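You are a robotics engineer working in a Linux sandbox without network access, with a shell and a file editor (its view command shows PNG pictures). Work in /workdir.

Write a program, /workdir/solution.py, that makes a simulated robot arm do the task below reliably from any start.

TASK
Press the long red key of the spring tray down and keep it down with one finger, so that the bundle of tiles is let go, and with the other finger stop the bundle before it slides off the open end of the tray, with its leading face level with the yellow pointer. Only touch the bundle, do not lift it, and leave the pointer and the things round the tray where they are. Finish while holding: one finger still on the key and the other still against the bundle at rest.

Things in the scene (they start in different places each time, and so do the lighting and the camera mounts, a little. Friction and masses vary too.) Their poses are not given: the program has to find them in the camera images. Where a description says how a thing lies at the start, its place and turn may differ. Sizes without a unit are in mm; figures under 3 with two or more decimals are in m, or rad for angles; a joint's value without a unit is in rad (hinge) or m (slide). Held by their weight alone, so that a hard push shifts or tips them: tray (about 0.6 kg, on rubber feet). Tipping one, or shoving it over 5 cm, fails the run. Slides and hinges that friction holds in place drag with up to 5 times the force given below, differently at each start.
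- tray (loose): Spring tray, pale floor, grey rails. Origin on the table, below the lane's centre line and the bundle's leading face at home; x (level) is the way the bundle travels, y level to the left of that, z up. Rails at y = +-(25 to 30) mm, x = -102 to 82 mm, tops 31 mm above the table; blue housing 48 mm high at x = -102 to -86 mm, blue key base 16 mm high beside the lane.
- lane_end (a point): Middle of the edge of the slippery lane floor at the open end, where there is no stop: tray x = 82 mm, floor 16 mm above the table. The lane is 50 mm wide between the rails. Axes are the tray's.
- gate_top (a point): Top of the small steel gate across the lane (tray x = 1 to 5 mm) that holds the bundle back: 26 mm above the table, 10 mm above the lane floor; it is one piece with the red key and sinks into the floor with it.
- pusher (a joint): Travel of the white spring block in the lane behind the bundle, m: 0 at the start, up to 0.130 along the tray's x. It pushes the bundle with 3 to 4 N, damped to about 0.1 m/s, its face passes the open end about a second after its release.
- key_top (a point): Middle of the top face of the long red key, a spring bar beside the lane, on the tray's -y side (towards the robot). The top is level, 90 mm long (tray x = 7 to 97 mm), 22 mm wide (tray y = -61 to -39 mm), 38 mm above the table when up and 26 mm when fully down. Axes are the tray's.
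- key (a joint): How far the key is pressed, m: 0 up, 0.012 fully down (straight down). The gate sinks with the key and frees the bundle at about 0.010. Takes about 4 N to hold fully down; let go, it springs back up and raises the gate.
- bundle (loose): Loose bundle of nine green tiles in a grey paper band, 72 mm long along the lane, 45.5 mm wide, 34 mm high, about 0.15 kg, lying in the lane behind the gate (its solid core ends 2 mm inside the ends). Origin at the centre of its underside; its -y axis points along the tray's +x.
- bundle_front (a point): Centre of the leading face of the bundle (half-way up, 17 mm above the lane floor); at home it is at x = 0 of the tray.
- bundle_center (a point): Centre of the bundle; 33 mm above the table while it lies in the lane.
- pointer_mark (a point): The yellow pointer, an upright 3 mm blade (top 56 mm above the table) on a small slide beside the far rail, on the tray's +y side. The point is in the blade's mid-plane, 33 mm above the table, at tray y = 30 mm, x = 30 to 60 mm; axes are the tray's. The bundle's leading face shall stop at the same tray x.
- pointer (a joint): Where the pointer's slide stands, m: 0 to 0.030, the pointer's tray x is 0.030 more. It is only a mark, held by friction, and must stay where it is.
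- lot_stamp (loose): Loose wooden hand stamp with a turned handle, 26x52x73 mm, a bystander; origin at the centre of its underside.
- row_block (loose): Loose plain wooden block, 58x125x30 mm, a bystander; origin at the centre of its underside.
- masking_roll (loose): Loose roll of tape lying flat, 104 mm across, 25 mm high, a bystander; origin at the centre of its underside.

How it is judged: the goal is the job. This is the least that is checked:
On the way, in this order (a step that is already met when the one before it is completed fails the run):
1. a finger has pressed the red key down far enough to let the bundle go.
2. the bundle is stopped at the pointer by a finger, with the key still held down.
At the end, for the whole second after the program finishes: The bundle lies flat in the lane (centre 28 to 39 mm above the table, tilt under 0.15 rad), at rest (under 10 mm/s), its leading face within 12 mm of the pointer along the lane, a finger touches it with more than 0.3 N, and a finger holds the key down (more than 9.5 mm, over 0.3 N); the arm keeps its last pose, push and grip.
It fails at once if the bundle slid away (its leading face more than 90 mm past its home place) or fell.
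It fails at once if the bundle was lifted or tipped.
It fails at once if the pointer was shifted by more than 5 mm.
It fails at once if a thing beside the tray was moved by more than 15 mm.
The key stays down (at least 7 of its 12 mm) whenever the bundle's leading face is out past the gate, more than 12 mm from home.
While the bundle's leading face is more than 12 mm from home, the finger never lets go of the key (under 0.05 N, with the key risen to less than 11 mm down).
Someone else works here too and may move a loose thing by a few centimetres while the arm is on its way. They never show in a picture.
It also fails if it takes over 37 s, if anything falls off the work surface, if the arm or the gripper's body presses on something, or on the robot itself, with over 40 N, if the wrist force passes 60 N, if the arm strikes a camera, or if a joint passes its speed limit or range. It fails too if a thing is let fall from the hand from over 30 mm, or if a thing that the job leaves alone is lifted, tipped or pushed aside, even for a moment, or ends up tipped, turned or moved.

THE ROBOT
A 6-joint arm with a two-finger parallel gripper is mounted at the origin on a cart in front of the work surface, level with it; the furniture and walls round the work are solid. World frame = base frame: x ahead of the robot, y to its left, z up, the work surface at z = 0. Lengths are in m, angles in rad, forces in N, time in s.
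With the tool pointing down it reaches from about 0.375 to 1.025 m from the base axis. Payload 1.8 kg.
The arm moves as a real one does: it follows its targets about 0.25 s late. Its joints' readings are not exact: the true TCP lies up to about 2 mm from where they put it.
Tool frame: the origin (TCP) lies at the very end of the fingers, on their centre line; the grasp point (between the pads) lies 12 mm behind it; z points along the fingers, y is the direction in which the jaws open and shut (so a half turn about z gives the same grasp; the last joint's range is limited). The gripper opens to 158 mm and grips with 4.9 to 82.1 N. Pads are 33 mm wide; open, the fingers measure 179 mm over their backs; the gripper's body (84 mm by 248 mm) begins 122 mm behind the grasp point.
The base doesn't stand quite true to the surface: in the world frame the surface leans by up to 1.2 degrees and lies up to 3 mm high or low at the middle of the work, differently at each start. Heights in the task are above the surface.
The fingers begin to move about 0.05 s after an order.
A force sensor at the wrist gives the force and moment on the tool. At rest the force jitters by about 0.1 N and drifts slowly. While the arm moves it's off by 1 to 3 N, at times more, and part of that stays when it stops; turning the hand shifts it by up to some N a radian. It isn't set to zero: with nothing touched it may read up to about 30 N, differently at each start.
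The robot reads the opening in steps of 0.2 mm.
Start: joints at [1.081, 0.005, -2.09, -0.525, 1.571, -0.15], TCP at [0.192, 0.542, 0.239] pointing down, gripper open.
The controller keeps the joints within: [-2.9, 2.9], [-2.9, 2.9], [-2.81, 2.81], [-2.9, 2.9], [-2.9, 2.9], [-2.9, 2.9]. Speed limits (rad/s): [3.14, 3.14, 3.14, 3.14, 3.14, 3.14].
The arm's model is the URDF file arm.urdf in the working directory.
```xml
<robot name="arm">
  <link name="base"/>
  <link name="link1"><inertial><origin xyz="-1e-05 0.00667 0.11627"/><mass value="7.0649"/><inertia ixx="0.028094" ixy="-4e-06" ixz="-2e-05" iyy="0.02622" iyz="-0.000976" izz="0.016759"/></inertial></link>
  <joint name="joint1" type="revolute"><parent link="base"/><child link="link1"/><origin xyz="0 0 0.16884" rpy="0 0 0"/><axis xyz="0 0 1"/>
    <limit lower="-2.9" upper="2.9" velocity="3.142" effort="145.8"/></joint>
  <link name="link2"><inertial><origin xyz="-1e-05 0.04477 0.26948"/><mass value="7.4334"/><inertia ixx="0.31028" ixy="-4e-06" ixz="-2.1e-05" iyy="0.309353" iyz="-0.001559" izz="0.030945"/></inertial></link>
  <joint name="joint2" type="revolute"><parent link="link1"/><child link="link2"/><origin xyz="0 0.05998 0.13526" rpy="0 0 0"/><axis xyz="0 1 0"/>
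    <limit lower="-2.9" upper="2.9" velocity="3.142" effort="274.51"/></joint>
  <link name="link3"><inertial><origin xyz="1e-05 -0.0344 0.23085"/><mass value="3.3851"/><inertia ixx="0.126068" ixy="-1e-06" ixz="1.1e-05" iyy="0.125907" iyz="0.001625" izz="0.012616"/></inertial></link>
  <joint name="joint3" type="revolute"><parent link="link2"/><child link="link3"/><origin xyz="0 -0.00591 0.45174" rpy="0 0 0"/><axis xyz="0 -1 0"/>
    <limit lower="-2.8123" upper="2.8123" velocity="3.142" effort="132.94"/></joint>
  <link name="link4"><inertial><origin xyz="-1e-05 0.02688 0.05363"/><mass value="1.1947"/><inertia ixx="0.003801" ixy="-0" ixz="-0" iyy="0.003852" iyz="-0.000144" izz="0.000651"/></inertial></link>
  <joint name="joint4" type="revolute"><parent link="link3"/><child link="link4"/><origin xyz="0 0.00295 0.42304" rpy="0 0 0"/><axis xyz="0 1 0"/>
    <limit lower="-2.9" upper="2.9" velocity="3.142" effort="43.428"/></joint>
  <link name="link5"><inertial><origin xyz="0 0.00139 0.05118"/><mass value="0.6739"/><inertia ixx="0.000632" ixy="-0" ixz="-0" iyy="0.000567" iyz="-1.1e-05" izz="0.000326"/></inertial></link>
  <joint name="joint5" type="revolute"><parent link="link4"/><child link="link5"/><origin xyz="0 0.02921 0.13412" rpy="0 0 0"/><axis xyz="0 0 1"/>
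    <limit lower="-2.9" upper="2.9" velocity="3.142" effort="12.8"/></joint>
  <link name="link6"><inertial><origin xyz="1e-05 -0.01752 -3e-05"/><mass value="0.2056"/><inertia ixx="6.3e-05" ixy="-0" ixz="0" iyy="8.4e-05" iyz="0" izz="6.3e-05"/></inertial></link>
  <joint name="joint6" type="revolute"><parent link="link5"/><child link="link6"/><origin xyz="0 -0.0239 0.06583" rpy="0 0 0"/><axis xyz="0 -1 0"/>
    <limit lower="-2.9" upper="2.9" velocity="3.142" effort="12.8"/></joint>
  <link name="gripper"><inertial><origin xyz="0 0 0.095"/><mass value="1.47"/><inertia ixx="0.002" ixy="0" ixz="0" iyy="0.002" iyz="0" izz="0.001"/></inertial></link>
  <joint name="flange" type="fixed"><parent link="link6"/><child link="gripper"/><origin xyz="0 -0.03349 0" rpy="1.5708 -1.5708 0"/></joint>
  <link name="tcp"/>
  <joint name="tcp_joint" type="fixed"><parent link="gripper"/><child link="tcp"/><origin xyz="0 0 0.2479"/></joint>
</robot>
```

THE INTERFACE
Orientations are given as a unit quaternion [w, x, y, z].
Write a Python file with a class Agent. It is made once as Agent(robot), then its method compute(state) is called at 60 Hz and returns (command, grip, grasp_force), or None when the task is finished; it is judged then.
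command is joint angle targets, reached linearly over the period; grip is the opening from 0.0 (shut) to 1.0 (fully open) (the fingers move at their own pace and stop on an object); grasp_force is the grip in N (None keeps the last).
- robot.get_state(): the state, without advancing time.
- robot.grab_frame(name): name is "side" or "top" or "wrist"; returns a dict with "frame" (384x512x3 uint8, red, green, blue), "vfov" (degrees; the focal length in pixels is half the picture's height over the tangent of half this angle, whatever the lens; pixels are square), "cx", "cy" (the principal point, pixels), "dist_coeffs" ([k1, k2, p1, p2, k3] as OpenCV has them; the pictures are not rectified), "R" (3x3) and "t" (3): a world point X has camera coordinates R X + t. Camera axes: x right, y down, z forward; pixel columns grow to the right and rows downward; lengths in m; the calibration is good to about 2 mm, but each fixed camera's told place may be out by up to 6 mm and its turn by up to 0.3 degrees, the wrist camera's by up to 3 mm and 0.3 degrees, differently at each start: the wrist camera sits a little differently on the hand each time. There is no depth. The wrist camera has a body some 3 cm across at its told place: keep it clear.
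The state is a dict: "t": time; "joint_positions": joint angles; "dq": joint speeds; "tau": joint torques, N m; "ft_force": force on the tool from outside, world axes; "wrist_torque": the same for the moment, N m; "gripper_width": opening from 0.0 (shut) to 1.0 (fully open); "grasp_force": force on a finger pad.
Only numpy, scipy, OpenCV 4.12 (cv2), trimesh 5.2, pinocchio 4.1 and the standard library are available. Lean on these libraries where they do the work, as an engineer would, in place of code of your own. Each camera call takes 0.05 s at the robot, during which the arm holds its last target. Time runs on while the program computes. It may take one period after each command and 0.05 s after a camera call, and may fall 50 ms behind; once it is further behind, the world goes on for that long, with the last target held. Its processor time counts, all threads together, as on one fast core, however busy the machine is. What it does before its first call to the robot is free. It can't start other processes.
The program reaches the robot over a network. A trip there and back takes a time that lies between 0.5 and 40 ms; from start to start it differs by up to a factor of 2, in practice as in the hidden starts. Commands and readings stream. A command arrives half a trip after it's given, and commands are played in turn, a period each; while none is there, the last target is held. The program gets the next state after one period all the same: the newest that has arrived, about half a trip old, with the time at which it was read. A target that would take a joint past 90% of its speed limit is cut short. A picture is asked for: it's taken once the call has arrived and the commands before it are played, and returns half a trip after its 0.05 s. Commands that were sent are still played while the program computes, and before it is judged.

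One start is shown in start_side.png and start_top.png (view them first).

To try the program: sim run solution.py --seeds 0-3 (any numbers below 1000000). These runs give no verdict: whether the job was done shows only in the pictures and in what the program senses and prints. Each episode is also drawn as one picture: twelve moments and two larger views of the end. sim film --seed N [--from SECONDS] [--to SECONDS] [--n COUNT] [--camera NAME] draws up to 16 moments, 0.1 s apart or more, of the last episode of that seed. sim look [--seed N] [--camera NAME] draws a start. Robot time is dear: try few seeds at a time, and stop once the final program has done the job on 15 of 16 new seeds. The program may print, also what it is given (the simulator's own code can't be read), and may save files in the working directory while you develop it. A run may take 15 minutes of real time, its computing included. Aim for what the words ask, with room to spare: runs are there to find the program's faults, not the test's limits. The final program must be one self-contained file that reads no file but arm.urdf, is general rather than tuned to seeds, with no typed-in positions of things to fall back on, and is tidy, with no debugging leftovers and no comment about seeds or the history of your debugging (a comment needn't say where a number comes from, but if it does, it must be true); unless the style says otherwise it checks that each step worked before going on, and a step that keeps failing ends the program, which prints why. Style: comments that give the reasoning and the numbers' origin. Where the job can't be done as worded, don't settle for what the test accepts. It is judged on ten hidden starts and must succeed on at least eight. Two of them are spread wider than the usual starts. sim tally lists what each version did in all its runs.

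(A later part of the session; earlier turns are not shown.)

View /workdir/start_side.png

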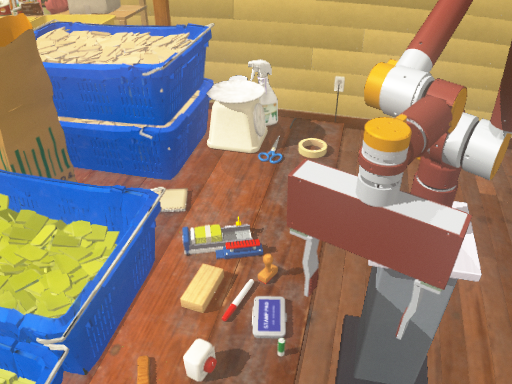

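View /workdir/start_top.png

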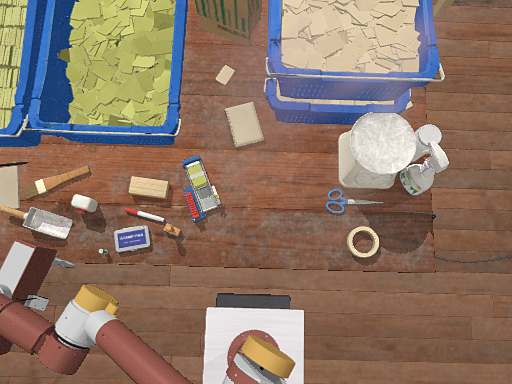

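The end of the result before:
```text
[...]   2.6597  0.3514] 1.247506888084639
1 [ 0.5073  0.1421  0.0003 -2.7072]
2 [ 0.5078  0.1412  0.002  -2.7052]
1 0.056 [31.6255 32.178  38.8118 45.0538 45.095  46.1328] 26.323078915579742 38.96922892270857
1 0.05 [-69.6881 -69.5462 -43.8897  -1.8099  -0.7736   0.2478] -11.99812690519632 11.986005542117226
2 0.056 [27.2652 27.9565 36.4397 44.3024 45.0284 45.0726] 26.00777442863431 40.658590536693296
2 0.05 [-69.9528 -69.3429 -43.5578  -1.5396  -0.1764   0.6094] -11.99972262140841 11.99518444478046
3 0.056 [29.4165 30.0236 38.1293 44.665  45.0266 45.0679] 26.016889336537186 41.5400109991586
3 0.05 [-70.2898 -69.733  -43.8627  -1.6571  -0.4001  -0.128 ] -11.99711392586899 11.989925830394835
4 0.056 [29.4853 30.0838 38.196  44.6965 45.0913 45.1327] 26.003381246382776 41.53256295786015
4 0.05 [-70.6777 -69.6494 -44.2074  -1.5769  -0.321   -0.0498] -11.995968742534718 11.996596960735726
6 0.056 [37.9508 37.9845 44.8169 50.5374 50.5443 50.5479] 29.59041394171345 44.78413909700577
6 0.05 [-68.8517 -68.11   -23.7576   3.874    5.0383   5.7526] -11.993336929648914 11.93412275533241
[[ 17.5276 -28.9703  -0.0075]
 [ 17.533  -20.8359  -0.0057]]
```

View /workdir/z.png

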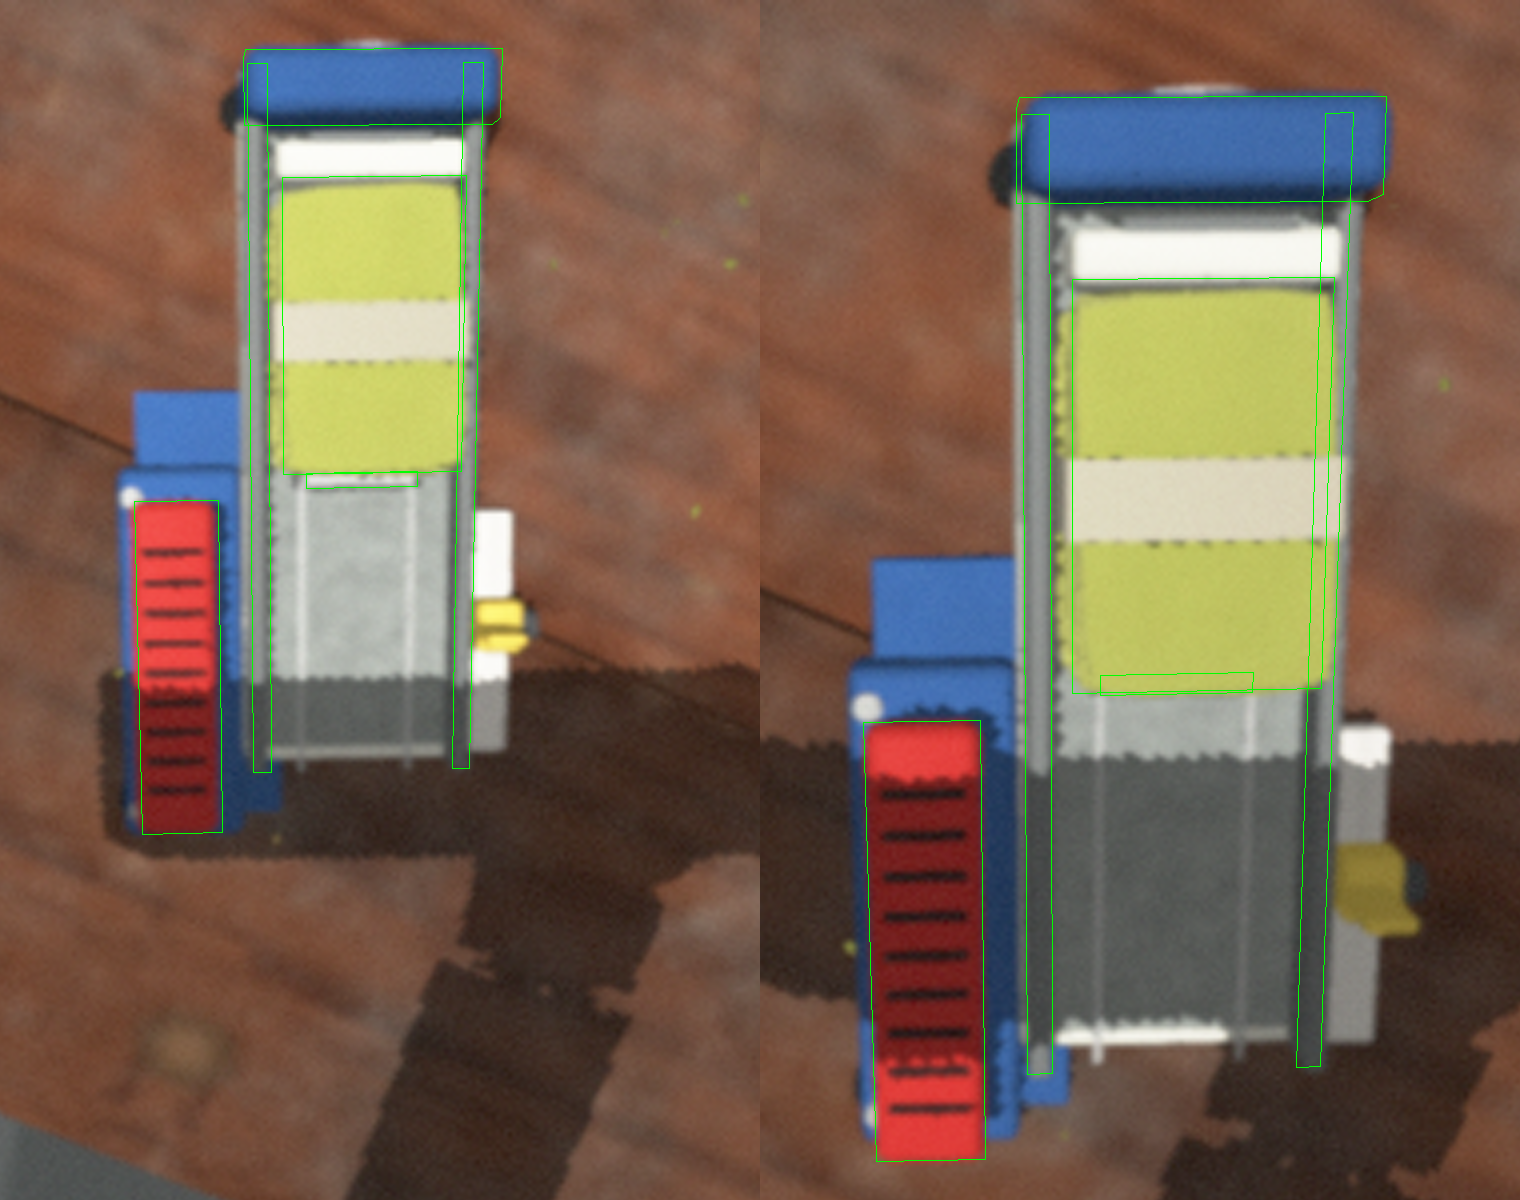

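```bash
cd /workdir; cat > solution.py <<'E'
"""Hold the spring tray's key down with one finger and stop the bundle with the other.

The hand points down with its jaws opening across the lane, set so that one
fingertip is over the key and the other over the middle of the lane. A fully
pressed key (26 mm) is 10 mm above the lane floor and well below the bundle's
top (50 mm), so one straight push down both frees the bundle and puts the lane
finger in its way. That finger's edge is level with the pointer beforehand, so
nothing has to be caught on the move.

The top camera finds the tray, the wrist camera measures tray and pointer, and
the wrist force tells when the key is at its stop. Units are m, rad, N and s.
Figures are those of the task description unless a comment says otherwise.
"""
import itertools
from collections import deque

import cv2
import numpy as np
import pinocchio as pin
from scipy.optimize import least_squares
from scipy.spatial import ConvexHull

MM = 1e-3
DT = 1 / 60
UP = np.array([0.0, 0.0, 1.0])


def box(x, y, z):
    """Corners of a box, from its ranges in mm."""
    return np.array(list(itertools.product(x, y, z)), float) * MM


def patch(x, y, z):
    """Sample points on a level rectangle, from its ranges and height in mm."""
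    return box(np.linspace(*x, 8), np.linspace(*y, 4), [z])


# The tray, in its own frame.
KEY_CENTRE = np.array([52, -50, 38]) * MM
KEY_UP, KEY_DOWN = 38 * MM, 26 * MM
BUNDLE_TOP = 50 * MM
POINTER_TOP, POINTER_THICKNESS = 56 * MM, 3 * MM
# Outlines for the fine fit. The housing's width and the depth to which its
# sides show above rails and pusher were fitted to wrist pictures.
OUTLINES = {"red": box((7, 97), (-61, -39), (38,)),
            "blue": box((-102, -86), (-31.5, 31.5), (38, 48))}
# Tops of key, bundle and housing for the coarse search, kept some 4 mm inside
# their edges so that a rough pose still scores.
PATCHES = {"red": patch((12, 92), (-56, -44), 38),
           "lime": patch((-68, -4), (-17, 17), 50),
           "blue": patch((-98, -90), (-22, 22), 48)}

# The hand.
FULL_OPENING = 158 * MM
FINGER_HALF_WIDTH = 16.5 * MM
TIP_MIDDLE = 5 * MM     # pad face to middle of the fingertip, measured in wrist pictures
OPENING = -KEY_CENTRE[1] - 2 * TIP_MIDDLE   # one tip mid-key, the other mid-lane
GRIP_FORCE = 40.0       # half the maximum: ample to hold the opening against a few N
# Tool y = tray y and tool x = -tray x. This puts the wrist camera over the
# bundle, looking at the fingers, and the last joint near the middle of its range.
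TOOL_IN_TRAY = np.diag([-1.0, 1.0, -1.0])

# TCP places in the tray frame.
OVERVIEW = np.array([10, -25, 240]) * MM    # start height; 5 cm of view to spare all round
SURVEY = np.array([25, -25, 115]) * MM      # whole tray in view, tips 4 cm above the stamp
HOVER_HEIGHT = 68 * MM                      # 12 mm above the pointer, the tray's highest part
READY_HEIGHT = 46 * MM                      # 8 mm above the key: twice the camera's error

# The press.
STOP_FORCE = 9.0        # the key's 4 N plus the sensor's 3 N error in motion, plus 2 N
HOLD_FORCE = 8.0        # twice what the key needs
SIDE_FORCE_LIMIT = 12.0  # three times the pusher's force: something is in the way
HEIGHT_TOLERANCE = 6 * MM   # wrist camera 3 mm, lean of the table 1 mm, fit 2 mm

SETTLE = 0.5            # twice the arm's lag
LAST_ATTEMPT = 22.0     # an approach and a press begun by then still end within 37 s


class Retry(Exception):
    """A step failed before anything was touched; the approach can begin again."""


class Abort(Exception):
    """A step failed and repeating it cannot help."""


def level_pose(x, y, z, yaw):
    return pin.SE3(pin.rpy.rpyToMatrix(0.0, 0.0, yaw), np.array([x, y, z]))


def transform(pose, points):
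    return points @ pose.rotation.T + pose.translation


def tool_pose(tray, place):
    return tray * pin.SE3(TOOL_IN_TRAY, np.asarray(place, float))


class View:
    """One picture with its calibration and colour masks."""

    def __init__(self, shot):
        self.rgb = np.asarray(shot["frame"])
        focal = self.rgb.shape[0] / 2 / np.tan(np.radians(shot["vfov"]) / 2)
        self.K = np.array([[focal, 0, shot["cx"]], [0, focal, shot["cy"]], [0, 0, 1]])
        self.distortion = np.asarray(shot["dist_coeffs"], float)
        self.from_world = pin.SE3(np.asarray(shot["R"], float), np.asarray(shot["t"], float))
        # The hand throws hard shadows, which change brightness but hardly hue or
        # saturation. Hues read from pictures (OpenCV scale): key 1, table 7 to 10,
        # pointer 24 to 28, tiles 31, housing 108. Pointer and tiles are too alike
        # to part by colour; they share the mask "lime" and are parted by place.
        hue, sat, val = cv2.split(cv2.cvtColor(self.rgb, cv2.COLOR_RGB2HSV))
        self.masks = {"red": ((hue < 5) | (hue > 170)) & (sat > 140) & (val > 50),
                      "lime": (hue > 19) & (hue < 48) & (sat > 80),
                      "blue": (hue > 98) & (hue < 122) & (sat > 100),
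                      "grey": (sat < 60) & (val > 45)}

    def project(self, pose, points):
        """Pixels of points that are given in the frame `pose`."""
        in_camera = transform(self.from_world * pose, np.atleast_2d(points))
        zero = np.zeros(3)
        return cv2.projectPoints(in_camera, zero, zero, self.K, self.distortion)[0][:, 0]

    def on_plane(self, pose, pixels, z):
        """Where the pixels' rays meet the plane of height z in the frame `pose`."""
        pixels = np.asarray(pixels, float).reshape(-1, 1, 2)
        rays = cv2.undistortPoints(pixels, self.K, self.distortion)[:, 0]
        camera = (self.from_world * pose).inverse()
        rays = np.c_[rays, np.ones(len(rays))] @ camera.rotation.T
        return camera.translation + rays * (z - camera.translation[2]) / rays[:, 2:]

    def cover(self, colour, pose, points):
        """Share of the points that show the colour."""
        mask = self.masks[colour]
        u, v = np.round(self.project(pose, points)).astype(int).T
        seen = (u >= 0) & (u < mask.shape[1]) & (v >= 0) & (v < mask.shape[0])
        return mask[v[seen], u[seen]].sum() / len(points)

    def blob(self, colour, pose, x, y, z):
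        """Points of the largest blob inside a level window (in mm) of the frame `pose`."""
        corners = self.project(pose, box(x, y, (z,))).round().astype(np.int32)
        window = np.zeros(self.rgb.shape[:2], np.uint8)
        cv2.fillConvexPoly(window, cv2.convexHull(corners), 1)
        count, labels, stats, _ = cv2.connectedComponentsWithStats(window & self.masks[colour])
        areas = stats[1:, cv2.CC_STAT_AREA]
        if count < 2 or areas.max() < 40:   # crumbs and noise are smaller
            return None
        pixels = np.argwhere(labels == 1 + areas.argmax())[:, ::-1]
        return self.on_plane(pose, pixels, z * MM)


def find_tray(view):
    """Rough tray pose: try each red blob as the key, at every turn in steps of 3 degrees."""
    joined = cv2.dilate(view.masks["red"].astype(np.uint8), np.ones((3, 3)))  # bridges grooves
    _, _, stats, centres = cv2.connectedComponentsWithStats(joined)
    candidates = 1 + np.argsort(-stats[1:, cv2.CC_STAT_AREA])[:8]
    best, best_score = None, 0.15   # the tray scores about 0.6: grooves and band don't count
    for centre in centres[candidates]:
        key = view.on_plane(pin.SE3.Identity(), centre, KEY_UP)[0]
        for yaw in np.radians(np.arange(0, 360, 3)):
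            pose = level_pose(*key, yaw) * level_pose(*-KEY_CENTRE, 0.0)
            score = 1.0
            for colour, points in PATCHES.items():
                score *= view.cover(colour, pose, points)
                if score <= best_score:
                    break
            else:
                best, best_score = pose, score
    if best is None:
        raise Retry("the tray is not in the picture")
    return best


def fit_tray(view, rough):
    """Fit place, height and turn of the tray to the outlines of key and housing.

    The two are 200 mm apart, which fixes the turn and the scale, hence the height.
    """
    contours = {}
    for colour, corners in OUTLINES.items():
        centre = tuple(view.project(rough, corners.mean(axis=0))[0])
        found, _ = cv2.findContours(view.masks[colour].astype(np.uint8),
                                    cv2.RETR_EXTERNAL, cv2.CHAIN_APPROX_NONE)
        contours[colour] = max(found, key=lambda c: cv2.pointPolygonTest(c, centre, True))[:, 0]

    def misfit(params):
        distances = []
        for colour, corners in OUTLINES.items():
            sides = ConvexHull(view.project(level_pose(*params), corners)).equations
            # A contour runs through pixel centres, half a pixel inside the edge.
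            distances.append((contours[colour] @ sides[:, :2].T + sides[:, 2]).max(axis=1) + 0.5)
        return np.concatenate(distances)

    start = np.r_[rough.translation, pin.rpy.matrixToRpy(rough.rotation)[2]]
    fit = least_squares(misfit, start, loss="soft_l1", f_scale=0.7, x_scale=MM)
    # Good fits leave under a pixel; the table lies within about 1 cm of z = 0.
    if np.percentile(np.abs(fit.fun), 75) > 2.0 or abs(fit.x[2]) > 15 * MM:
        raise Retry("the outlines of key and housing do not fit the tray")
    return level_pose(*fit.x)


def find_pointer(view, tray):
    """Tray (x, y) of the pointer's blade.

    The camera looks from behind the gate, so the farthest yellow in the picture
    is the far edge of the blade's top, whose height is known.
    """
    points = view.blob("lime", tray, (10, 72), (27, 52), POINTER_TOP / MM)
    if points is None:
        raise Retry("the pointer is not in the picture")
    far = np.percentile(points[:, 0], 98)
    blade = points[points[:, 0] > far - POINTER_THICKNESS / 2]
    return np.array([far - POINTER_THICKNESS / 2, blade[:, 1].mean()])


def find_bundle_face(view, tray):
    """Tray x of the bundle's leading face: the farthest green at the height of its top."""
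    points = view.masks["lime"]
    points = view.on_plane(tray, np.argwhere(points)[:, ::-1], BUNDLE_TOP) if points.any() else np.empty((0, 3))
    in_lane = points[(np.abs(points[:, 1]) < 12 * MM) & (np.abs(points[:, 0]) < 90 * MM), 0]
    return np.percentile(in_lane, 99.5) if len(in_lane) > 200 else None


def camera_error(view, tool, opening):
    """How far the wrist camera sees the key finger's tip from its true place (tool frame).

    The grey tip stands out against the key. The camera's mounting error shifts
    the tray, seen at nearly the same range and bearing, by the same amount.
    """
    tip = np.array([FINGER_HALF_WIDTH, -opening / 2 - TIP_MIDDLE, 0.0])
    x, y, _ = tip / MM
    points = view.blob("grey", tool, (x - 12, x + 8), (y - 11, y + 11), 0)
    if points is None:
        raise Retry("the fingertip is not in the picture")
    edge = np.percentile(points[:, 0], 99)
    end = points[points[:, 0] > edge - 2 * MM]
    error = np.array([edge, end[:, 1].mean(), 0.0]) - tip
    if np.abs(error).max() > 7 * MM:    # 3 mm and 0.3 degrees explain at most about 5 mm
        raise Retry("the fingertip is not where it should be in the picture")
    return error


class Agent:
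    """Runs the job as a generator that yields once per control period."""

    def __init__(self, robot):
        self.model = pin.buildModelFromUrdf("arm.urdf")
        self.data = self.model.createData()
        self.tcp = self.model.getFrameId("tcp")
        self.robot = robot
        self.state = robot.get_state()
        self.q = np.array(self.state["joint_positions"], float)
        self.opening = FULL_OPENING
        self.forces = deque(maxlen=20)
        self.force_zero = np.zeros(3)
        self.job = self.run()

    def compute(self, state):
        self.state = state
        self.forces.append(np.asarray(state["ft_force"], float))
        try:
            next(self.job)
        except StopIteration:
            return None
        except Abort as reason:
            print(f"Stopped: {reason}.")
            return None
        return self.q, self.opening / FULL_OPENING, GRIP_FORCE

    # Sensing and motion.

    def look(self, camera):
        return View(self.robot.grab_frame(camera))

    def force(self, samples=3):
        """Wrist force since the last zeroing, averaged over the newest readings."""
        return np.mean(list(self.forces)[-samples:], axis=0) - self.force_zero

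    def zero_force(self):
        self.force_zero = np.mean(list(self.forces)[-10:], axis=0)

    def pose_at(self, q):
        pin.framesForwardKinematics(self.model, self.data, np.asarray(q, float))
        return self.data.oMf[self.tcp].copy()

    def tool(self):
        return self.pose_at(self.state["joint_positions"])

    def solve(self, goal):
        """Joint angles for a tool pose, by short Newton steps from the present target."""
        q = self.q.copy()
        for _ in range(100):
            error = pin.log6(self.pose_at(q).actInv(goal)).vector
            if np.linalg.norm(error) < 1e-6:
                if np.all(np.abs(q) < self.model.upperPositionLimit - 0.01):
                    return q
                break
            jacobian = pin.computeFrameJacobian(self.model, self.data, q, self.tcp)
            step = np.linalg.lstsq(jacobian, error, rcond=None)[0]
            q += step * min(1.0, 0.2 / np.abs(step).max())
        raise Abort("the tray is out of the arm's reach")

    def wait(self, seconds):
        for _ in range(round(seconds / DT)):
            yield

    @staticmethod
    def ramp(seconds):
        """Minimum-jerk progress from 0 to 1, one value per period."""
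        u = np.linspace(0, 1, round(seconds / DT) + 1)[1:]
        return u ** 3 * (10 - 15 * u + 6 * u ** 2)

    def swing(self, goal):
        """Move in joint space: the hand goes round the base, inside its reach."""
        start, end = self.q, self.solve(goal)
        # A mean speed of 0.7 rad/s peaks at 42% of the joints' limit.
        for share in self.ramp(max(0.8, np.abs(end - start).max() / 0.7)):
            self.q = start + share * (end - start)
            yield
        yield from self.wait(SETTLE)

    def move(self, goal, seconds):
        """Move the tool straight to a pose, stopping if it runs into something."""
        start = self.pose_at(self.q)
        self.zero_force()
        for share in self.ramp(seconds):
            if np.linalg.norm(self.force()) > SIDE_FORCE_LIMIT:
                self.q = np.array(self.state["joint_positions"], float)
                yield
                raise Retry("the hand ran into something")
            self.q = self.solve(pin.SE3.Interpolate(start, goal, share))
            yield
        yield from self.wait(SETTLE)

    def shift(self, offset):
        """Shift the target by a small step, in one period."""
        goal = self.pose_at(self.q)
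        goal.translation = goal.translation + offset
        self.q = self.solve(goal)
        yield

    # The job.

    def run(self):
        tray = None
        while True:
            try:
                if tray is None:
                    tray = find_tray(self.look("top"))
                yield from self.swing(tool_pose(tray, OVERVIEW))
                # Someone may have moved the tray meanwhile, so each look starts afresh.
                tray = find_tray(self.look("wrist"))
                tray, pointer = yield from self.approach(tray)
                break
            except Retry as reason:
                if self.state["t"] > LAST_ATTEMPT:
                    raise Abort(f"{reason}, and no time is left to try again") from None
                print(f"Trying again: {reason}.")
                yield from self.back_off()
        yield from self.press(tray)
        yield from self.confirm(tray, pointer)

    def back_off(self):
        """Rise straight to the overview's height, then open the hand to clear the view."""
        start = self.pose_at(self.q)
        rise = OVERVIEW[2] - start.translation[2]
        for step in np.diff(self.ramp(1.2), prepend=0.0):
            yield from self.shift(UP * rise * step)
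        self.opening = FULL_OPENING

    def approach(self, rough):
        """Measure the tray and bring the fingertips to just above key and lane."""
        yield from self.move(tool_pose(rough, SURVEY), 1.0)
        view = self.look("wrist")
        tray = fit_tray(view, find_tray(view))
        pointer = find_pointer(view, tray)
        if not 25 * MM < pointer[0] < 65 * MM:     # its slide's range, 5 mm wider each way
            raise Retry("the pointer is seen outside its range")

        # Narrow the hand up here, where the fingers sweep over every bystander.
        self.opening = OPENING
        for _ in range(round(2.5 / DT)):
            if abs(self.state["gripper_width"] * FULL_OPENING - OPENING) < MM:
                break
            yield
        else:
            raise Retry("the fingers did not reach their opening")

        place = np.array([pointer[0] + FINGER_HALF_WIDTH, KEY_CENTRE[1] / 2, HOVER_HEIGHT])
        yield from self.move(tool_pose(tray, place), 0.9)
        view = self.look("wrist")
        self.check_unmoved(view, tray, pointer)
        error = camera_error(view, self.tool(), self.state["gripper_width"] * FULL_OPENING)

        place[2] = READY_HEIGHT
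        yield from self.move(tool_pose(tray, place - TOOL_IN_TRAY @ error), 0.7)
        self.check_unmoved(self.look("wrist"), tray, pointer)
        return tray, pointer

    @staticmethod
    def check_unmoved(view, tray, pointer):
        """Pointer and key, on opposite sides of the tray, must be where they were measured."""
        key_end = view.blob("red", tray, (-5, 18), (-72, -28), KEY_UP / MM)
        if (key_end is None
                or abs(key_end[:, 1].mean() - KEY_CENTRE[1]) > 3 * MM
                or np.abs(find_pointer(view, tray) - pointer).max() > 3 * MM):
            raise Retry("the tray has moved")

    def press(self, tray):
        """Push straight down until the key is at its stop, then settle at a light force."""
        self.zero_force()
        while self.force()[2] < STOP_FORCE:
            height = self.pose_at(self.q).translation[2] - tray.translation[2]
            if height < KEY_DOWN - HEIGHT_TOLERANCE - 2 * MM:
                raise Abort("the key's stop was not felt")
            if np.linalg.norm(self.force()[:2]) > SIDE_FORCE_LIMIT:
                raise Abort("a finger is caught on the tray")
            speed = 10 * MM if height > KEY_DOWN + HEIGHT_TOLERANCE else 2.5 * MM
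            yield from self.shift(-UP * speed * DT)
        self.q = self.solve(self.pose_at(self.q))
        for _ in range(round(2.0 / DT)):
            speed = np.clip(0.2 * MM * (self.force()[2] - HOLD_FORCE), -2 * MM, 2 * MM)
            yield from self.shift(UP * speed * DT)

    def confirm(self, tray, pointer):
        yield from self.wait(0.5)
        view = self.look("wrist")
        face = find_bundle_face(view, tray)
        print(face, pointer, find_pointer(view, tray), self.force(20) @ tray.rotation)
E
cat > wrap.txt <<'E'

import pickle as _p
np.set_printoptions(precision=4,suppress=True)
_A=Agent;_ce=camera_error;_fp=find_pointer;_ft=fit_tray
_L={}
def camera_error(*a):
    e=_ce(*a);print('camerr',e[:2]*1e3);return e
def find_pointer(*a):
    e=_fp(*a);print('ptr',e*1e3);return e
def fit_tray(*a):
    e=_ft(*a);_L['tray']=e.homogeneous;print('tray',e.translation,np.degrees(pin.rpy.matrixToRpy(e.rotation)[2])%360-180);return e
class Agent(_A):
    def __init__(s,r):
        s.log=[];s.shots=[];_A.__init__(s,r)
    def look(s,c):
        f=s.robot.grab_frame(c);s.shots.append((c,f,s.state));return View(f)
    def compute(s,st):
        r=_A.compute(s,st)
        s.log.append(np.r_[st['t'],s.tool().translation,s.pose_at(s.q).translation,s.force(1),st['gripper_width'],s.q])
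        if r is None:
            s.look('side');n='d/r_%d.pkl'%abs(s.shots[0][1]['cx']*1e4);print(n,'q',s.q)
            _p.dump((np.array(s.log),s.shots,_L),open(n,'wb'))
        return r
E
cat > plot.py <<'E'
import sys,pickle,numpy as np
np.set_printoptions(precision=2,suppress=True,linewidth=150)
L,S,D=pickle.load(open(sys.argv[1],'rb'));T=D['tray']
print([(c,round(s['t'],2)) for c,f,s in S])
t0=float(sys.argv[2]) if len(sys.argv)>2 else 0
for l in L[L[:,0]>t0][::6]: print('%.2f'%l[0],(l[1:4]-T[:3,3])@T[:3,:3]*1e3,'%.2f'%((l[6]-T[2,3])*1e3),l[7:10]@T[:3,:3],'%.1f'%(l[10]*158))
E
cat solution.py wrap.txt > dev.py; sim run dev.py --seeds 0; python3 plot.py $(ls -t d/r_*|head -1) 5
```

```text
seed 0: ran (13.56 s, 0.06 s of it while the program computed)
  peaks (forces smoothed over 0.04 s; joint_speed as a share of its limit): {'wrist_N': 18.25, 'joint_speed': 0.39}
  printed:
    tray [0.5054 0.1404 0.0019] 25.028189557116036
    ptr [42.2561 35.5335]
    ptr [42.4014 35.351 ]
    camerr [-1.5058 -0.469 ]
    ptr [42.3732 36.2521]
    ptr [42.5598 36.5577]
    0.04269222323903341 [0.0423 0.0355] [0.0426 0.0366] [ 3.3268 -0.1927  5.6258]
    d/r_2593828.pkl q [ 0.1159  0.2716 -2.5452 -1.246   1.5708 -0.3209]
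seed 0 drawn, picture: /workdir/pics/film_3_0.png
1 run
[('top', 0.0), ('wrist', 1.89), ('wrist', 3.45), ('wrist', 5.56), ('wrist', 6.83), ('wrist', 12.12), ('side', 12.12)]
5.01 [ 50.6  -25.43  78.12] 68.02 [-0.1   0.58 -0.47] 40.0
5.11 [ 54.89 -25.26  72.78] 68.00 [ 0.66  0.12 -0.68] 40.0
5.21 [ 56.89 -25.06  70.16] 68.00 [ 0.34  0.49 -0.19] 40.0
5.31 [ 57.61 -24.81  69.19] 68.00 [-0.31  0.51 -0.29] 40.0
5.41 [ 57.96 -24.8   68.77] 68.00 [-0.32  0.08 -0.04] 40.0
5.51 [ 58.23 -24.84  68.5 ] 68.00 [-0.2   0.37  0.05] 40.0
5.67 [ 58.52 -24.92  68.24] 67.84 [-0.19  0.06  0.03] 40.0
5.78 [ 58.6  -24.93  68.16] 65.99 [-0.11  0.06  0.1 ] 40.0
5.88 [ 58.53 -24.91  67.98] 61.73 [-0.1   0.12  0.17] 40.0
5.97 [ 58.24 -24.83  66.86] 56.02 [-0.09  0.17  0.58] 40.0
6.08 [ 58.04 -24.76  63.85] 50.62 [-0.25 -0.53  0.2 ] 40.0
6.17 [ 57.95 -24.7   59.18] 47.12 [-0.04 -0.14  0.52] 40.0
6.28 [ 57.93 -24.68  54.01] 46.02 [ 0.06 -0.29 -0.29] 40.0
6.38 [ 57.87 -24.64  49.83] 46.00 [-0.54 -0.   -0.46] 40.0
6.47 [ 57.68 -24.58  47.53] 46.00 [-0.02 -0.44  0.05] 40.0
6.58 [ 57.32 -24.48  46.72] 46.00 [ 0.07 -0.18 -0.08] 40.0
6.67 [ 57.14 -24.42  46.45] 46.00 [-0.04 -0.32  0.2 ] 40.0
6.78 [ 57.1  -24.42  46.32] 46.00 [ 0.02 -0.26  0.06] 40.0
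6.93 [ 57.15 -24.44  46.18] 45.33 [ 0.01 -0.14  0.07] 40.0
7.03 [ 57.16 -24.43  46.11] 44.33 [ 0.14  0.15 -0.06] 40.0
7.13 [ 57.09 -24.41  45.74] 43.33 [ 0.15 -0.27  0.16] 40.0
7.23 [ 57.2  -24.44  44.9 ] 42.33 [-0.29 -0.29 -0.13] 40.0
7.33 [ 57.24 -24.46  43.97] 41.33 [-0.03  0.22 -0.34] 40.0
7.43 [ 57.24 -24.48  42.99] 40.33 [-0.06  0.35 -0.21] 40.0
7.53 [ 57.25 -24.47  42.  ] 39.33 [-0.47  0.23 -0.19] 40.0
7.63 [ 57.21 -24.48  41.12] 38.33 [ 0.63 -0.02  1.51] 40.0
7.73 [ 57.2  -24.49  40.11] 37.33 [ 0.64 -0.34  1.66] 40.0
7.83 [ 57.22 -24.5   39.09] 36.33 [ 0.83 -0.19  2.06] 40.0
7.93 [ 57.18 -24.5   38.11] 35.33 [ 0.68 -0.25  2.08] 40.0
8.03 [ 57.17 -24.5   37.11] 34.33 [1.21 0.   2.31] 40.0
8.13 [ 57.19 -24.53  36.09] 33.33 [ 1.15 -0.11  2.43] 40.0
8.23 [ 57.18 -24.53  35.09] 32.33 [ 1.46 -0.14  3.12] 40.0
8.33 [ 57.17 -24.55  34.1 ] 31.71 [1.85 0.25 3.43] 40.0
8.43 [ 57.17 -24.56  33.09] 31.46 [ 2.08 -0.12  3.41] 40.0
8.53 [ 57.15 -24.56  32.32] 31.21 [ 1.13 -0.3   2.73] 40.0
8.63 [ 57.16 -24.58  31.83] 30.96 [ 1.48 -0.02  2.68] 40.0
8.73 [ 57.16 -24.58  31.51] 30.71 [ 1.26 -0.14  3.09] 40.0
8.83 [ 57.14 -24.57  31.24] 30.46 [ 1.46 -0.25  3.  ] 40.0
8.93 [ 57.23 -24.57  31.02] 30.21 [ 3.19 -0.7   5.32] 40.0
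9.03 [ 57.19 -24.54  30.93] 29.96 [ 5.14 -1.3   8.88] 40.0
9.13 [ 57.2  -24.54  30.66] 29.71 [ 4.8  -1.23  8.09] 40.0
9.23 [ 57.2  -24.54  30.42] 29.46 [ 4.95 -1.27  8.21] 40.0
9.33 [ 57.19 -24.55  30.19] 29.21 [ 4.84 -1.33  8.5 ] 40.0
9.43 [ 57.19 -24.54  29.94] 28.96 [ 4.95 -1.23  8.5 ] 40.0
9.53 [ 57.18 -24.55  29.7 ] 28.71 [ 4.86 -1.11  8.37] 40.0
9.63 [ 57.16 -24.55  29.51] 28.55 [ 6.28 -1.61 10.77] 40.0
9.73 [ 57.12 -24.56  29.41] 28.63 [ 8.13 -1.8  13.87] 40.0
9.83 [ 57.12 -24.57  29.33] 28.76 [ 9.15 -1.77 15.83] 40.0
9.93 [ 57.12 -24.58  29.34] 28.92 [ 9.24 -1.91 15.74] 40.0
10.03 [ 57.11 -24.58  29.35] 29.07 [ 9.12 -1.8  15.74] 40.0
10.13 [ 57.11 -24.57  29.33] 29.23 [ 9.07 -1.66 15.8 ] 40.0
10.23 [ 57.1  -24.57  29.34] 29.39 [ 9.17 -1.77 15.85] 40.0
10.33 [ 57.12 -24.58  29.33] 29.54 [ 9.09 -1.83 15.75] 40.0
10.43 [ 57.11 -24.58  29.34] 29.70 [ 9.16 -1.66 15.78] 40.0
10.53 [ 57.1  -24.57  29.35] 29.86 [ 9.05 -1.81 15.8 ] 40.0
10.63 [ 57.11 -24.56  29.34] 30.01 [ 9.14 -1.77 15.98] 40.0
10.73 [ 57.13 -24.58  29.32] 30.17 [ 9.2  -1.8  15.66] 40.0
10.83 [ 57.11 -24.58  29.34] 30.33 [ 9.2  -1.78 15.91] 40.0
10.93 [ 57.11 -24.57  29.34] 30.49 [ 9.09 -1.7  15.83] 40.0
11.03 [ 57.11 -24.58  29.33] 30.64 [ 9.21 -1.78 15.91] 40.0
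11.13 [ 57.12 -24.56  29.33] 30.80 [ 9.13 -1.58 15.79] 40.0
11.23 [ 57.11 -24.57  29.34] 30.96 [ 9.01 -1.87 15.84] 40.0
11.33 [ 57.11 -24.58  29.39] 31.08 [ 7.26 -1.22 11.81] 40.0
11.43 [ 57.14 -24.58  29.41] 31.13 [ 5.69 -0.96  8.81] 40.0
11.53 [ 57.18 -24.6   29.44] 31.14 [ 4.76 -0.54  7.53] 40.0
11.63 [ 57.19 -24.59  29.47] 31.12 [ 3.95 -0.32  6.39] 40.0
11.73 [ 57.19 -24.59  29.47] 31.12 [ 3.33 -0.24  5.72] 40.0
11.83 [ 57.17 -24.58  29.5 ] 31.12 [ 3.37 -0.25  5.62] 40.0
11.93 [ 57.19 -24.58  29.49] 31.12 [ 3.31 -0.19  5.66] 40.0
12.03 [ 57.18 -24.59  29.48] 31.12 [ 3.3  -0.12  5.59] 40.0
```

View /workdir/pics/film_3_0.png

```bash
cd /workdir; cat > shots.py <<'E'
import sys,pickle,numpy as np,cv2
L,S,D=pickle.load(open(sys.argv[1],'rb'))
im=[f['frame'][...,::-1] for c,f,s in S[1:]]
while len(im)%3:im.append(im[0]*0)
cv2.imwrite('m.png',np.vstack([np.hstack(im[i:i+3]) for i in range(0,len(im),3)]))
E
python3 shots.py d/r_2593828.pkl
```

View /workdir/m.png

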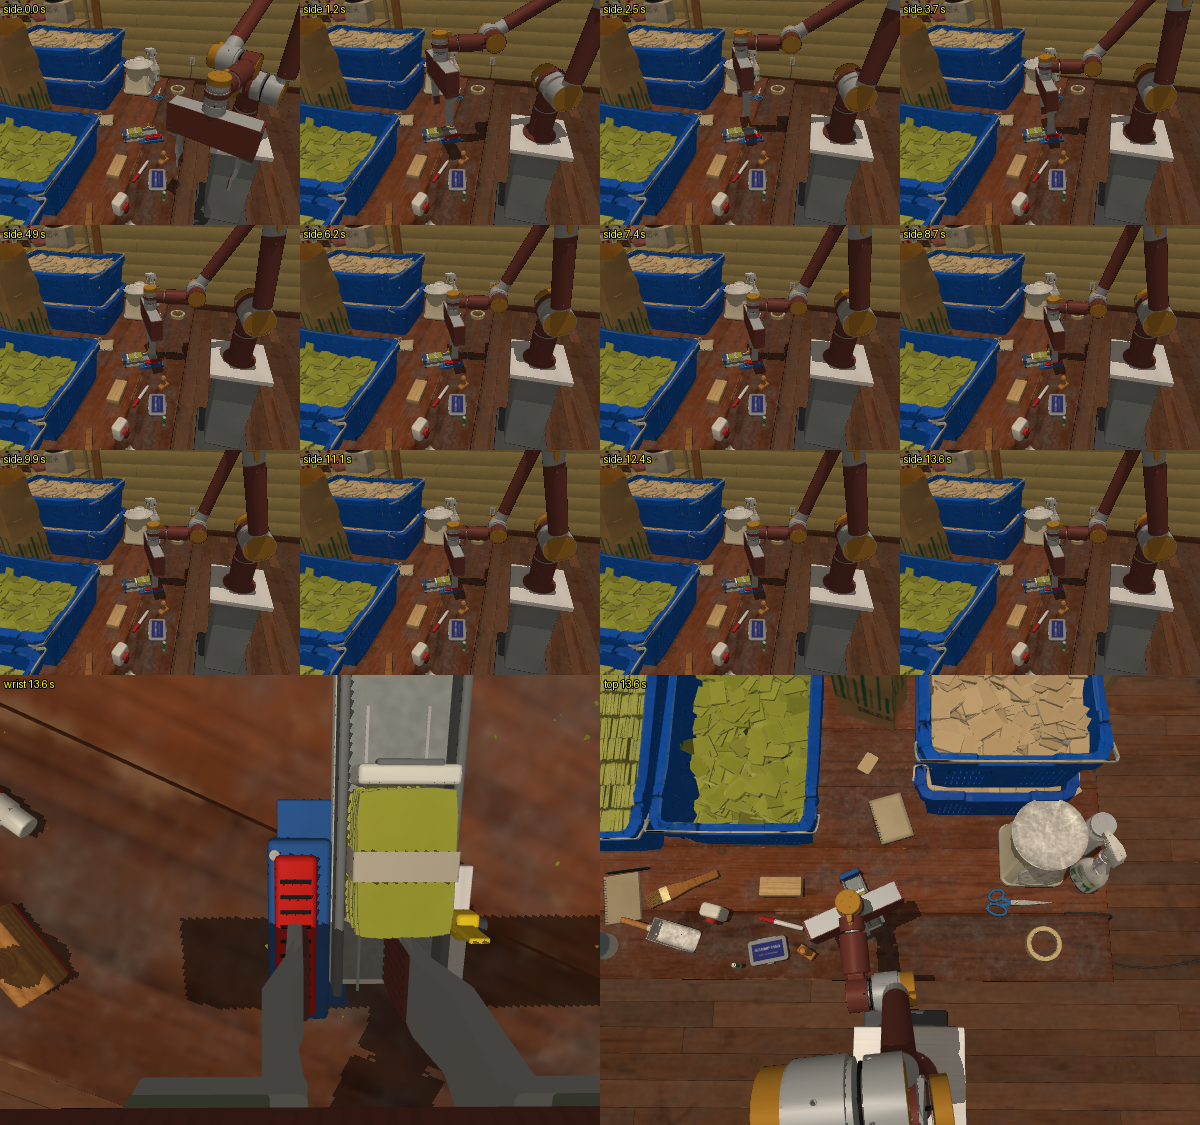

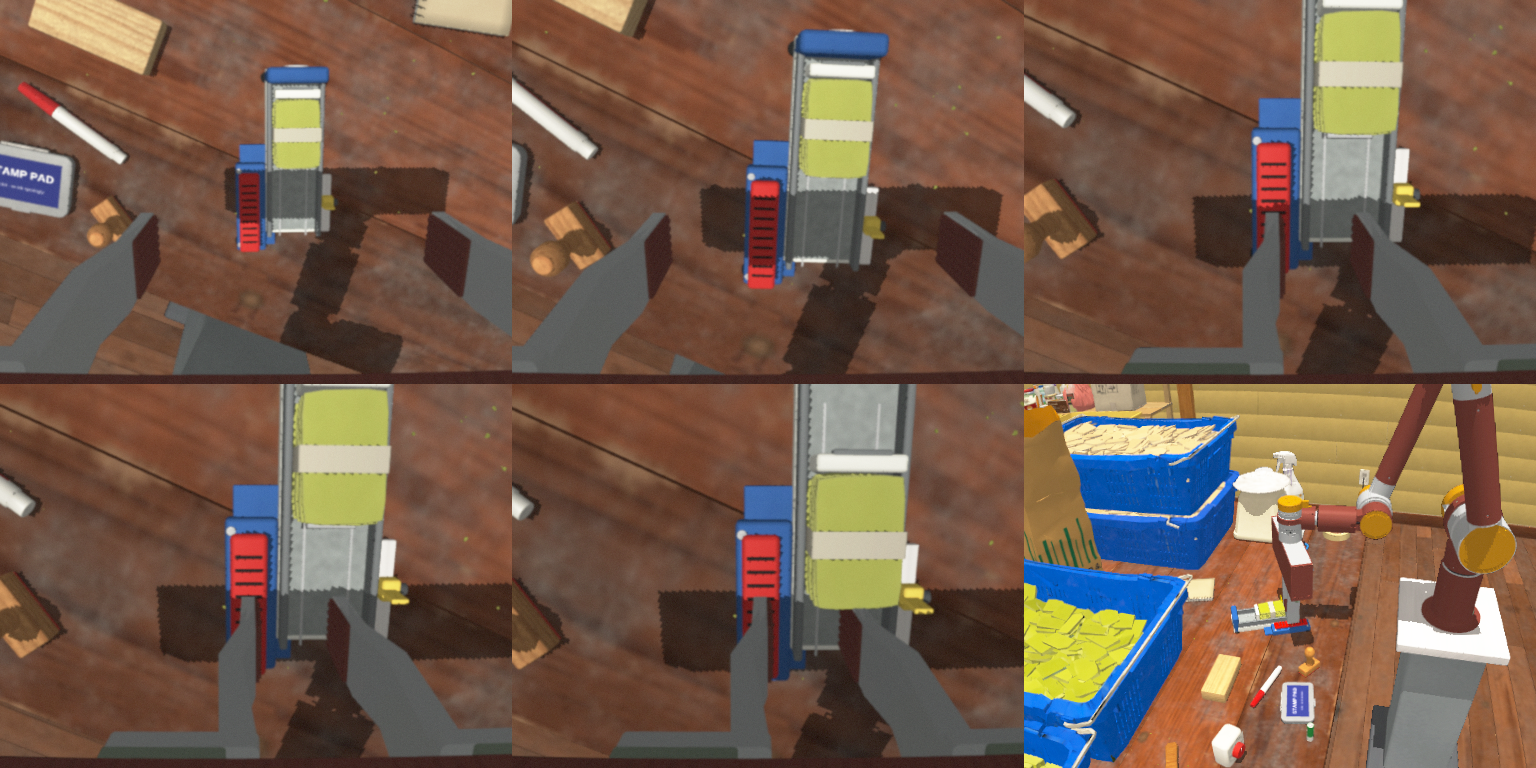

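```bash
cd /workdir; python3 - <<'E'
s=open('solution.py').read()
def rep(a,b):
    global s
    assert s.count(a)==1,a
    s=s.replace(a,b)
def between(a,b,new):
    global s
    i=s.index(a);j=s.index(b,i) if b else len(s)
    s=s[:i]+new+s[j:]
between('READY_HEIGHT =','class Retry','''READY_HEIGHT = 48 * MM                      # 10 mm above the key
HEIGHT_TOLERANCE = 7 * MM   # wrist camera 3 mm, lean of the table 2 mm, fit 2 mm

# The press. The arm lags by 0.25 s and, as measured on the key's stop, yields
# about 1 mm to 10 N, so it comes down slowly and covers the last bit at a creep.
PRESS_SPEED = 4 * MM
CREEP_SPEED = 1 * MM
TOUCH_FORCE = 1.0       # the key's spring was measured to start at about 1.5 N
STOP_FORCE = 7.0        # the key's 4 N plus the sensor's 3 N error in motion
FIRM_FORCE = 15.0       # above key, sensor error and the bundle's rubbing (5 N measured) together
BUMP_FORCE = 12.0       # three times the pusher's force: something is in the way
LEVEL_TOLERANCE = 12 * MM   # between the bundle's face and the pointer

SETTLE = 0.5            # twice the arm's lag
LAST_ATTEMPT = 17.0     # a new attempt takes up to about 19 of the 37 s


''')
rep('''            if np.linalg.norm(self.force()) > SIDE_FORCE_LIMIT:
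                self.q = np.array(self.state["joint_positions"], float)
                yield
''','''            if np.linalg.norm(self.force()) > BUMP_FORCE:
                yield from self.halt()
''')
rep('''    # The job.
''','''    def halt(self):
        """Drop the lead that the target has over the lagging arm."""
        self.q = np.array(self.state["joint_positions"], float)
        yield

    # The job.
''')
between('def find_bundle_face','def camera_error','''def find_bundle_face(view, tray):
    """Tray x of the bundle's leading face: the farthest green at the height of its top."""
    # The paper band cuts the green in two, so the far half is not always the larger blob.
    pixels = np.argwhere(view.masks["lime"])[:, ::-1]
    if len(pixels):
        x, y, _ = view.on_plane(tray, pixels, BUNDLE_TOP).T
        in_lane = x[(np.abs(y) < 12 * MM) & (np.abs(x) < 82 * MM)]
        if len(in_lane) > 200:      # the strip holds some 3000 pixels of the bundle
            return np.percentile(in_lane, 99.5)
    raise Abort("the bundle is not in the lane")


''')
between('    def run(self):','    def back_off','''    def run(self):
        home = self.tool()
        tray = None
        while True:
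            try:
                if tray is None:
                    tray = find_tray(self.look("top"))
                yield from self.swing(tool_pose(tray, OVERVIEW))
                # Someone may have moved the tray meanwhile, so each look starts afresh.
                tray = None
                tray = find_tray(self.look("wrist"))
                tray, pointer = yield from self.approach(tray)
                break
            except Retry as reason:
                if self.state["t"] > LAST_ATTEMPT:
                    raise Abort(f"{reason}, and no time is left to try again") from None
                print(f"Trying again: {reason}.")
                # A lost tray needs the top camera, whose view the arm must first leave.
                yield from self.swing(home) if tray is None else self.back_off()
        yield from self.press(tray)
        yield from self.confirm(tray, pointer)

''')
rep('''        pointer = find_pointer(view, tray)
        if not''','''        # Farther off than this, the picture's border may have cut the housing.
        if np.linalg.norm((tray.translation - rough.translation)[:2]) > 15 * MM:
            raise Retry("the tray has moved")
        pointer = find_pointer(view, tray)
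        if not''')
between('    def press(self','','''    def press(self, tray):
        """Push straight down until the key is at its stop.

        Force alone can't tell the stop, as the freed bundle rubs on the sinking
        finger. So the key's whole stroke must lie behind the first touch as well,
        unless the force is too large for anything but a hard stop.
        """
        self.zero_force()
        touch = None
        while True:
            force = self.force()
            target = self.pose_at(self.q).translation[2] - tray.translation[2]
            height = self.tool().translation[2] - tray.translation[2]
            if touch is None and force[2] > TOUCH_FORCE:
                touch = height
            stroke_done = touch is not None and touch - target >= KEY_UP - KEY_DOWN
            if stroke_done and force[2] > STOP_FORCE:
                return
            if np.linalg.norm(force) > FIRM_FORCE:
                yield from self.halt()
                if height > KEY_DOWN + HEIGHT_TOLERANCE:
                    raise Abort("a finger is blocked before the key is down")
                return
            if height < KEY_DOWN - HEIGHT_TOLERANCE:
                raise Abort("the key's stop was not felt")
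            speed = CREEP_SPEED if stroke_done or force[2] > STOP_FORCE else PRESS_SPEED
            yield from self.shift(-UP * speed * DT)

    def confirm(self, tray, pointer):
        """Hold still and check that the bundle rests at the pointer with the key held."""
        yield from self.wait(1.0)   # the bundle needs at most 0.6 s for its 60 mm
        face = find_bundle_face(self.look("wrist"), tray)
        for _ in range(4):
            yield from self.wait(0.4)
            before, face = face, find_bundle_face(self.look("wrist"), tray)
            if abs(face - before) < MM:     # about two pixels; under 2.5 mm/s
                break
        else:
            raise Abort("the bundle does not come to rest")
        miss = face - pointer[0]
        if abs(miss) > LEVEL_TOLERANCE:
            raise Abort(f"the bundle rests {miss / MM:+.0f} mm from the pointer")
        held = self.force(20)[2]
        if held < TOUCH_FORCE:
            raise Abort("the key is no longer felt")
        print(f"Holding: bundle {miss / MM:+.1f} mm from the pointer, pressing with {held:.1f} N.")
''') if False else None
i=s.index('    def press(self')
s=s[:i]+'''    def press(self, tray):
        """Push straight down until the key is at its stop.

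        Force alone can't tell the stop, as the freed bundle rubs on the sinking
        finger. So the key's whole stroke must lie behind the first touch as well,
        unless the force is too large for anything but a hard stop.
        """
        self.zero_force()
        touch = None
        while True:
            force = self.force()
            target = self.pose_at(self.q).translation[2] - tray.translation[2]
            height = self.tool().translation[2] - tray.translation[2]
            if touch is None and force[2] > TOUCH_FORCE:
                touch = height
            stroke_done = touch is not None and touch - target >= KEY_UP - KEY_DOWN
            if stroke_done and force[2] > STOP_FORCE:
                return
            if np.linalg.norm(force) > FIRM_FORCE:
                yield from self.halt()
                if height > KEY_DOWN + HEIGHT_TOLERANCE:
                    raise Abort("a finger is blocked before the key is down")
                return
            if height < KEY_DOWN - HEIGHT_TOLERANCE:
                raise Abort("the key's stop was not felt")
            speed = CREEP_SPEED if stroke_done or force[2] > STOP_FORCE else PRESS_SPEED
            yield from self.shift(-UP * speed * DT)

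    def confirm(self, tray, pointer):
        """Hold still and check that the bundle rests at the pointer with the key held."""
        yield from self.wait(1.0)   # the bundle needs about 0.6 s for 60 mm
        face = find_bundle_face(self.look("wrist"), tray)
        for _ in range(4):
            yield from self.wait(0.4)
            before, face = face, find_bundle_face(self.look("wrist"), tray)
            if abs(face - before) < MM:     # about two pixels; under 2.5 mm/s
                break
        else:
            raise Abort("the bundle does not come to rest")
        miss = face - pointer[0]
        if abs(miss) > LEVEL_TOLERANCE:
            raise Abort(f"the bundle rests {miss / MM:+.0f} mm from the pointer")
        held = self.force(20)[2]
        if held < TOUCH_FORCE:
            raise Abort("the key is no longer felt")
        print(f"Holding: bundle {miss / MM:+.1f} mm from the pointer, pressing with {held:.1f} N.")
'''
open('solution.py','w').write(s)
E
cat >> wrap.txt <<'E'
    def confirm(s,tray,p):
        yield from _A.confirm(s,tray,p)
        yield from s.wait(1.5)
        v=s.look('wrist');print('later',s.force(20),find_bundle_face(v,tray)*1e3,_fp(v,tray)*1e3)
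E
cat > plotf.py <<'E'
import sys,pickle,numpy as np,cv2
ims=[]
for fn in sys.argv[1:]:
    L,S,D=pickle.load(open(fn,'rb'));T=D['tray']
    t0=[s['t'] for c,f,s in S if c=='wrist'][-4]
    L=L[L[:,0]>t0+.1];im=np.full((300,750,3),255,'u1');t=(L[:,0]-t0)*75
    z=(L[:,3]-T[2,3])*1e3;zc=(L[:,6]-T[2,3])*1e3;F=L[:,7:10]@T[:3,:3]
    for k in range(0,25,5):cv2.line(im,(0,270-k*10),(750,270-k*10),(220,220,220))
    for y,c in(((z-22),(0,0,0)),(zc-22,(150,150,150)),(F[:,2],(0,0,255)),(F[:,0],(255,0,0)),(F[:,1],(0,160,0))):
        cv2.polylines(im,[np.c_[t,270-y*10].astype('i4')],False,c)
    i=np.argmax(np.convolve(F[:,2],np.ones(3)/3)[:len(F)]>1)
    tx='%s touch %.1f depth %.2f cmd %.2f Fend %.1f Fmax %.1f'%(fn[4:9],z[i],z[i]-z[-1],z[i]-zc[-1],F[-10:,2].mean(),F[:,2].max());print(tx)
    cv2.putText(im,tx,(150,15),0,.5,(0,0,0));ims.append(im)
if len(ims)%2:ims.append(im*0)
cv2.imwrite('z.png',np.vstack([np.hstack(ims[i:i+2]) for i in range(0,len(ims),2)]))
E
rm d/r_*; cat solution.py wrap.txt > dev.py; sim run dev.py --seeds 1-4; python3 plotf.py $(ls -tr d/r_*)
```

View /workdir/z.png

```text
seed 1: ran (16.37 s, 0.1 s of it while the program computed)
  peaks (forces smoothed over 0.04 s; joint_speed as a share of its limit): {'wrist_N': 12.19, 'joint_speed': 0.4}
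  printed:
    tray [ 0.5024  0.0321 -0.0024] 22.76643120768327
    ptr [47.1235 35.4364]
    ptr [47.2352 34.4709]
    camerr [-1.5121 -3.1436]
    ptr [47.263  35.1732]
    Holding: bundle +0.4 mm from the pointer, pressing with 10.4 N.
    later [-6.8466 -0.0631 10.3669] 47.52120355161981 [46.8743 35.4185]
    d/r_2593828.pkl q [-0.1339  0.2587 -2.6114 -1.2994  1.5708 -0.5312]
seed 2: ran (16.39 s)
  peaks (forces smoothed over 0.04 s; joint_speed as a share of its limit): {'wrist_N': 10.65, 'joint_speed': 0.4}
  printed:
    tray [ 0.5667 -0.0293 -0.0034] -19.919229720058553
    ptr [38.3399 35.1251]
    ptr [37.8451 34.0781]
    camerr [-2.0992 -0.3818]
    ptr [38.1001 34.5633]
    Holding: bundle +0.2 mm from the pointer, pressing with 9.3 N.
    later [-4.685   0.9377  9.225 ] 38.569396010009676 [37.9183 35.5139]
    d/r_2593828.pkl q [-0.1423  0.3683 -2.3958 -1.1933  1.5708  0.2053]
seed 3: ran (17.04 s)
  peaks (forces smoothed over 0.04 s; joint_speed as a share of its limit): {'wrist_N': 7.92, 'joint_speed': 0.4}
  printed:
    tray [ 0.5389 -0.0241 -0.0036] 4.30051137230376
    ptr [52.5316 35.3315]
    ptr [52.5911 34.7574]
    camerr [ 0.2962 -1.0714]
    ptr [52.6934 35.533 ]
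    Holding: bundle -0.1 mm from the pointer, pressing with 8.1 N.
    later [-3.3044  1.2083  8.0551] 52.47805082116815 [52.9069 35.6939]
    d/r_2593828.pkl q [-0.1968  0.3096 -2.5385 -1.2772  1.5708 -0.2719]
seed 4: ran (15.57 s)
  peaks (forces smoothed over 0.04 s; joint_speed as a share of its limit): {'wrist_N': 9.91, 'joint_speed': 0.4}
  printed:
    tray [ 0.5958  0.0321 -0.0032] -19.965056335173728
    ptr [56.8857 35.3498]
    ptr [56.3123 33.7542]
    camerr [ 0.9349 -1.014 ]
    ptr [56.7487 34.987 ]
    Holding: bundle +0.4 mm from the pointer, pressing with 8.4 N.
    later [-4.9731  3.2475  8.4634] 57.298454162060786 [56.7366 35.0049]
    d/r_2593828.pkl q [-0.0117  0.3793 -2.3592 -1.1677  1.5708  0.3367]
seed 1 drawn, picture: /workdir/pics/film_7_1.png
seed 2 drawn, picture: /workdir/pics/film_7_2.png
seed 3 drawn, picture: /workdir/pics/film_7_3.png
seed 4 drawn, picture: /workdir/pics/film_7_4.png
4 run
25938 touch 44.7 depth 11.83 cmd 12.17 Fend 8.5 Fmax 9.2
```

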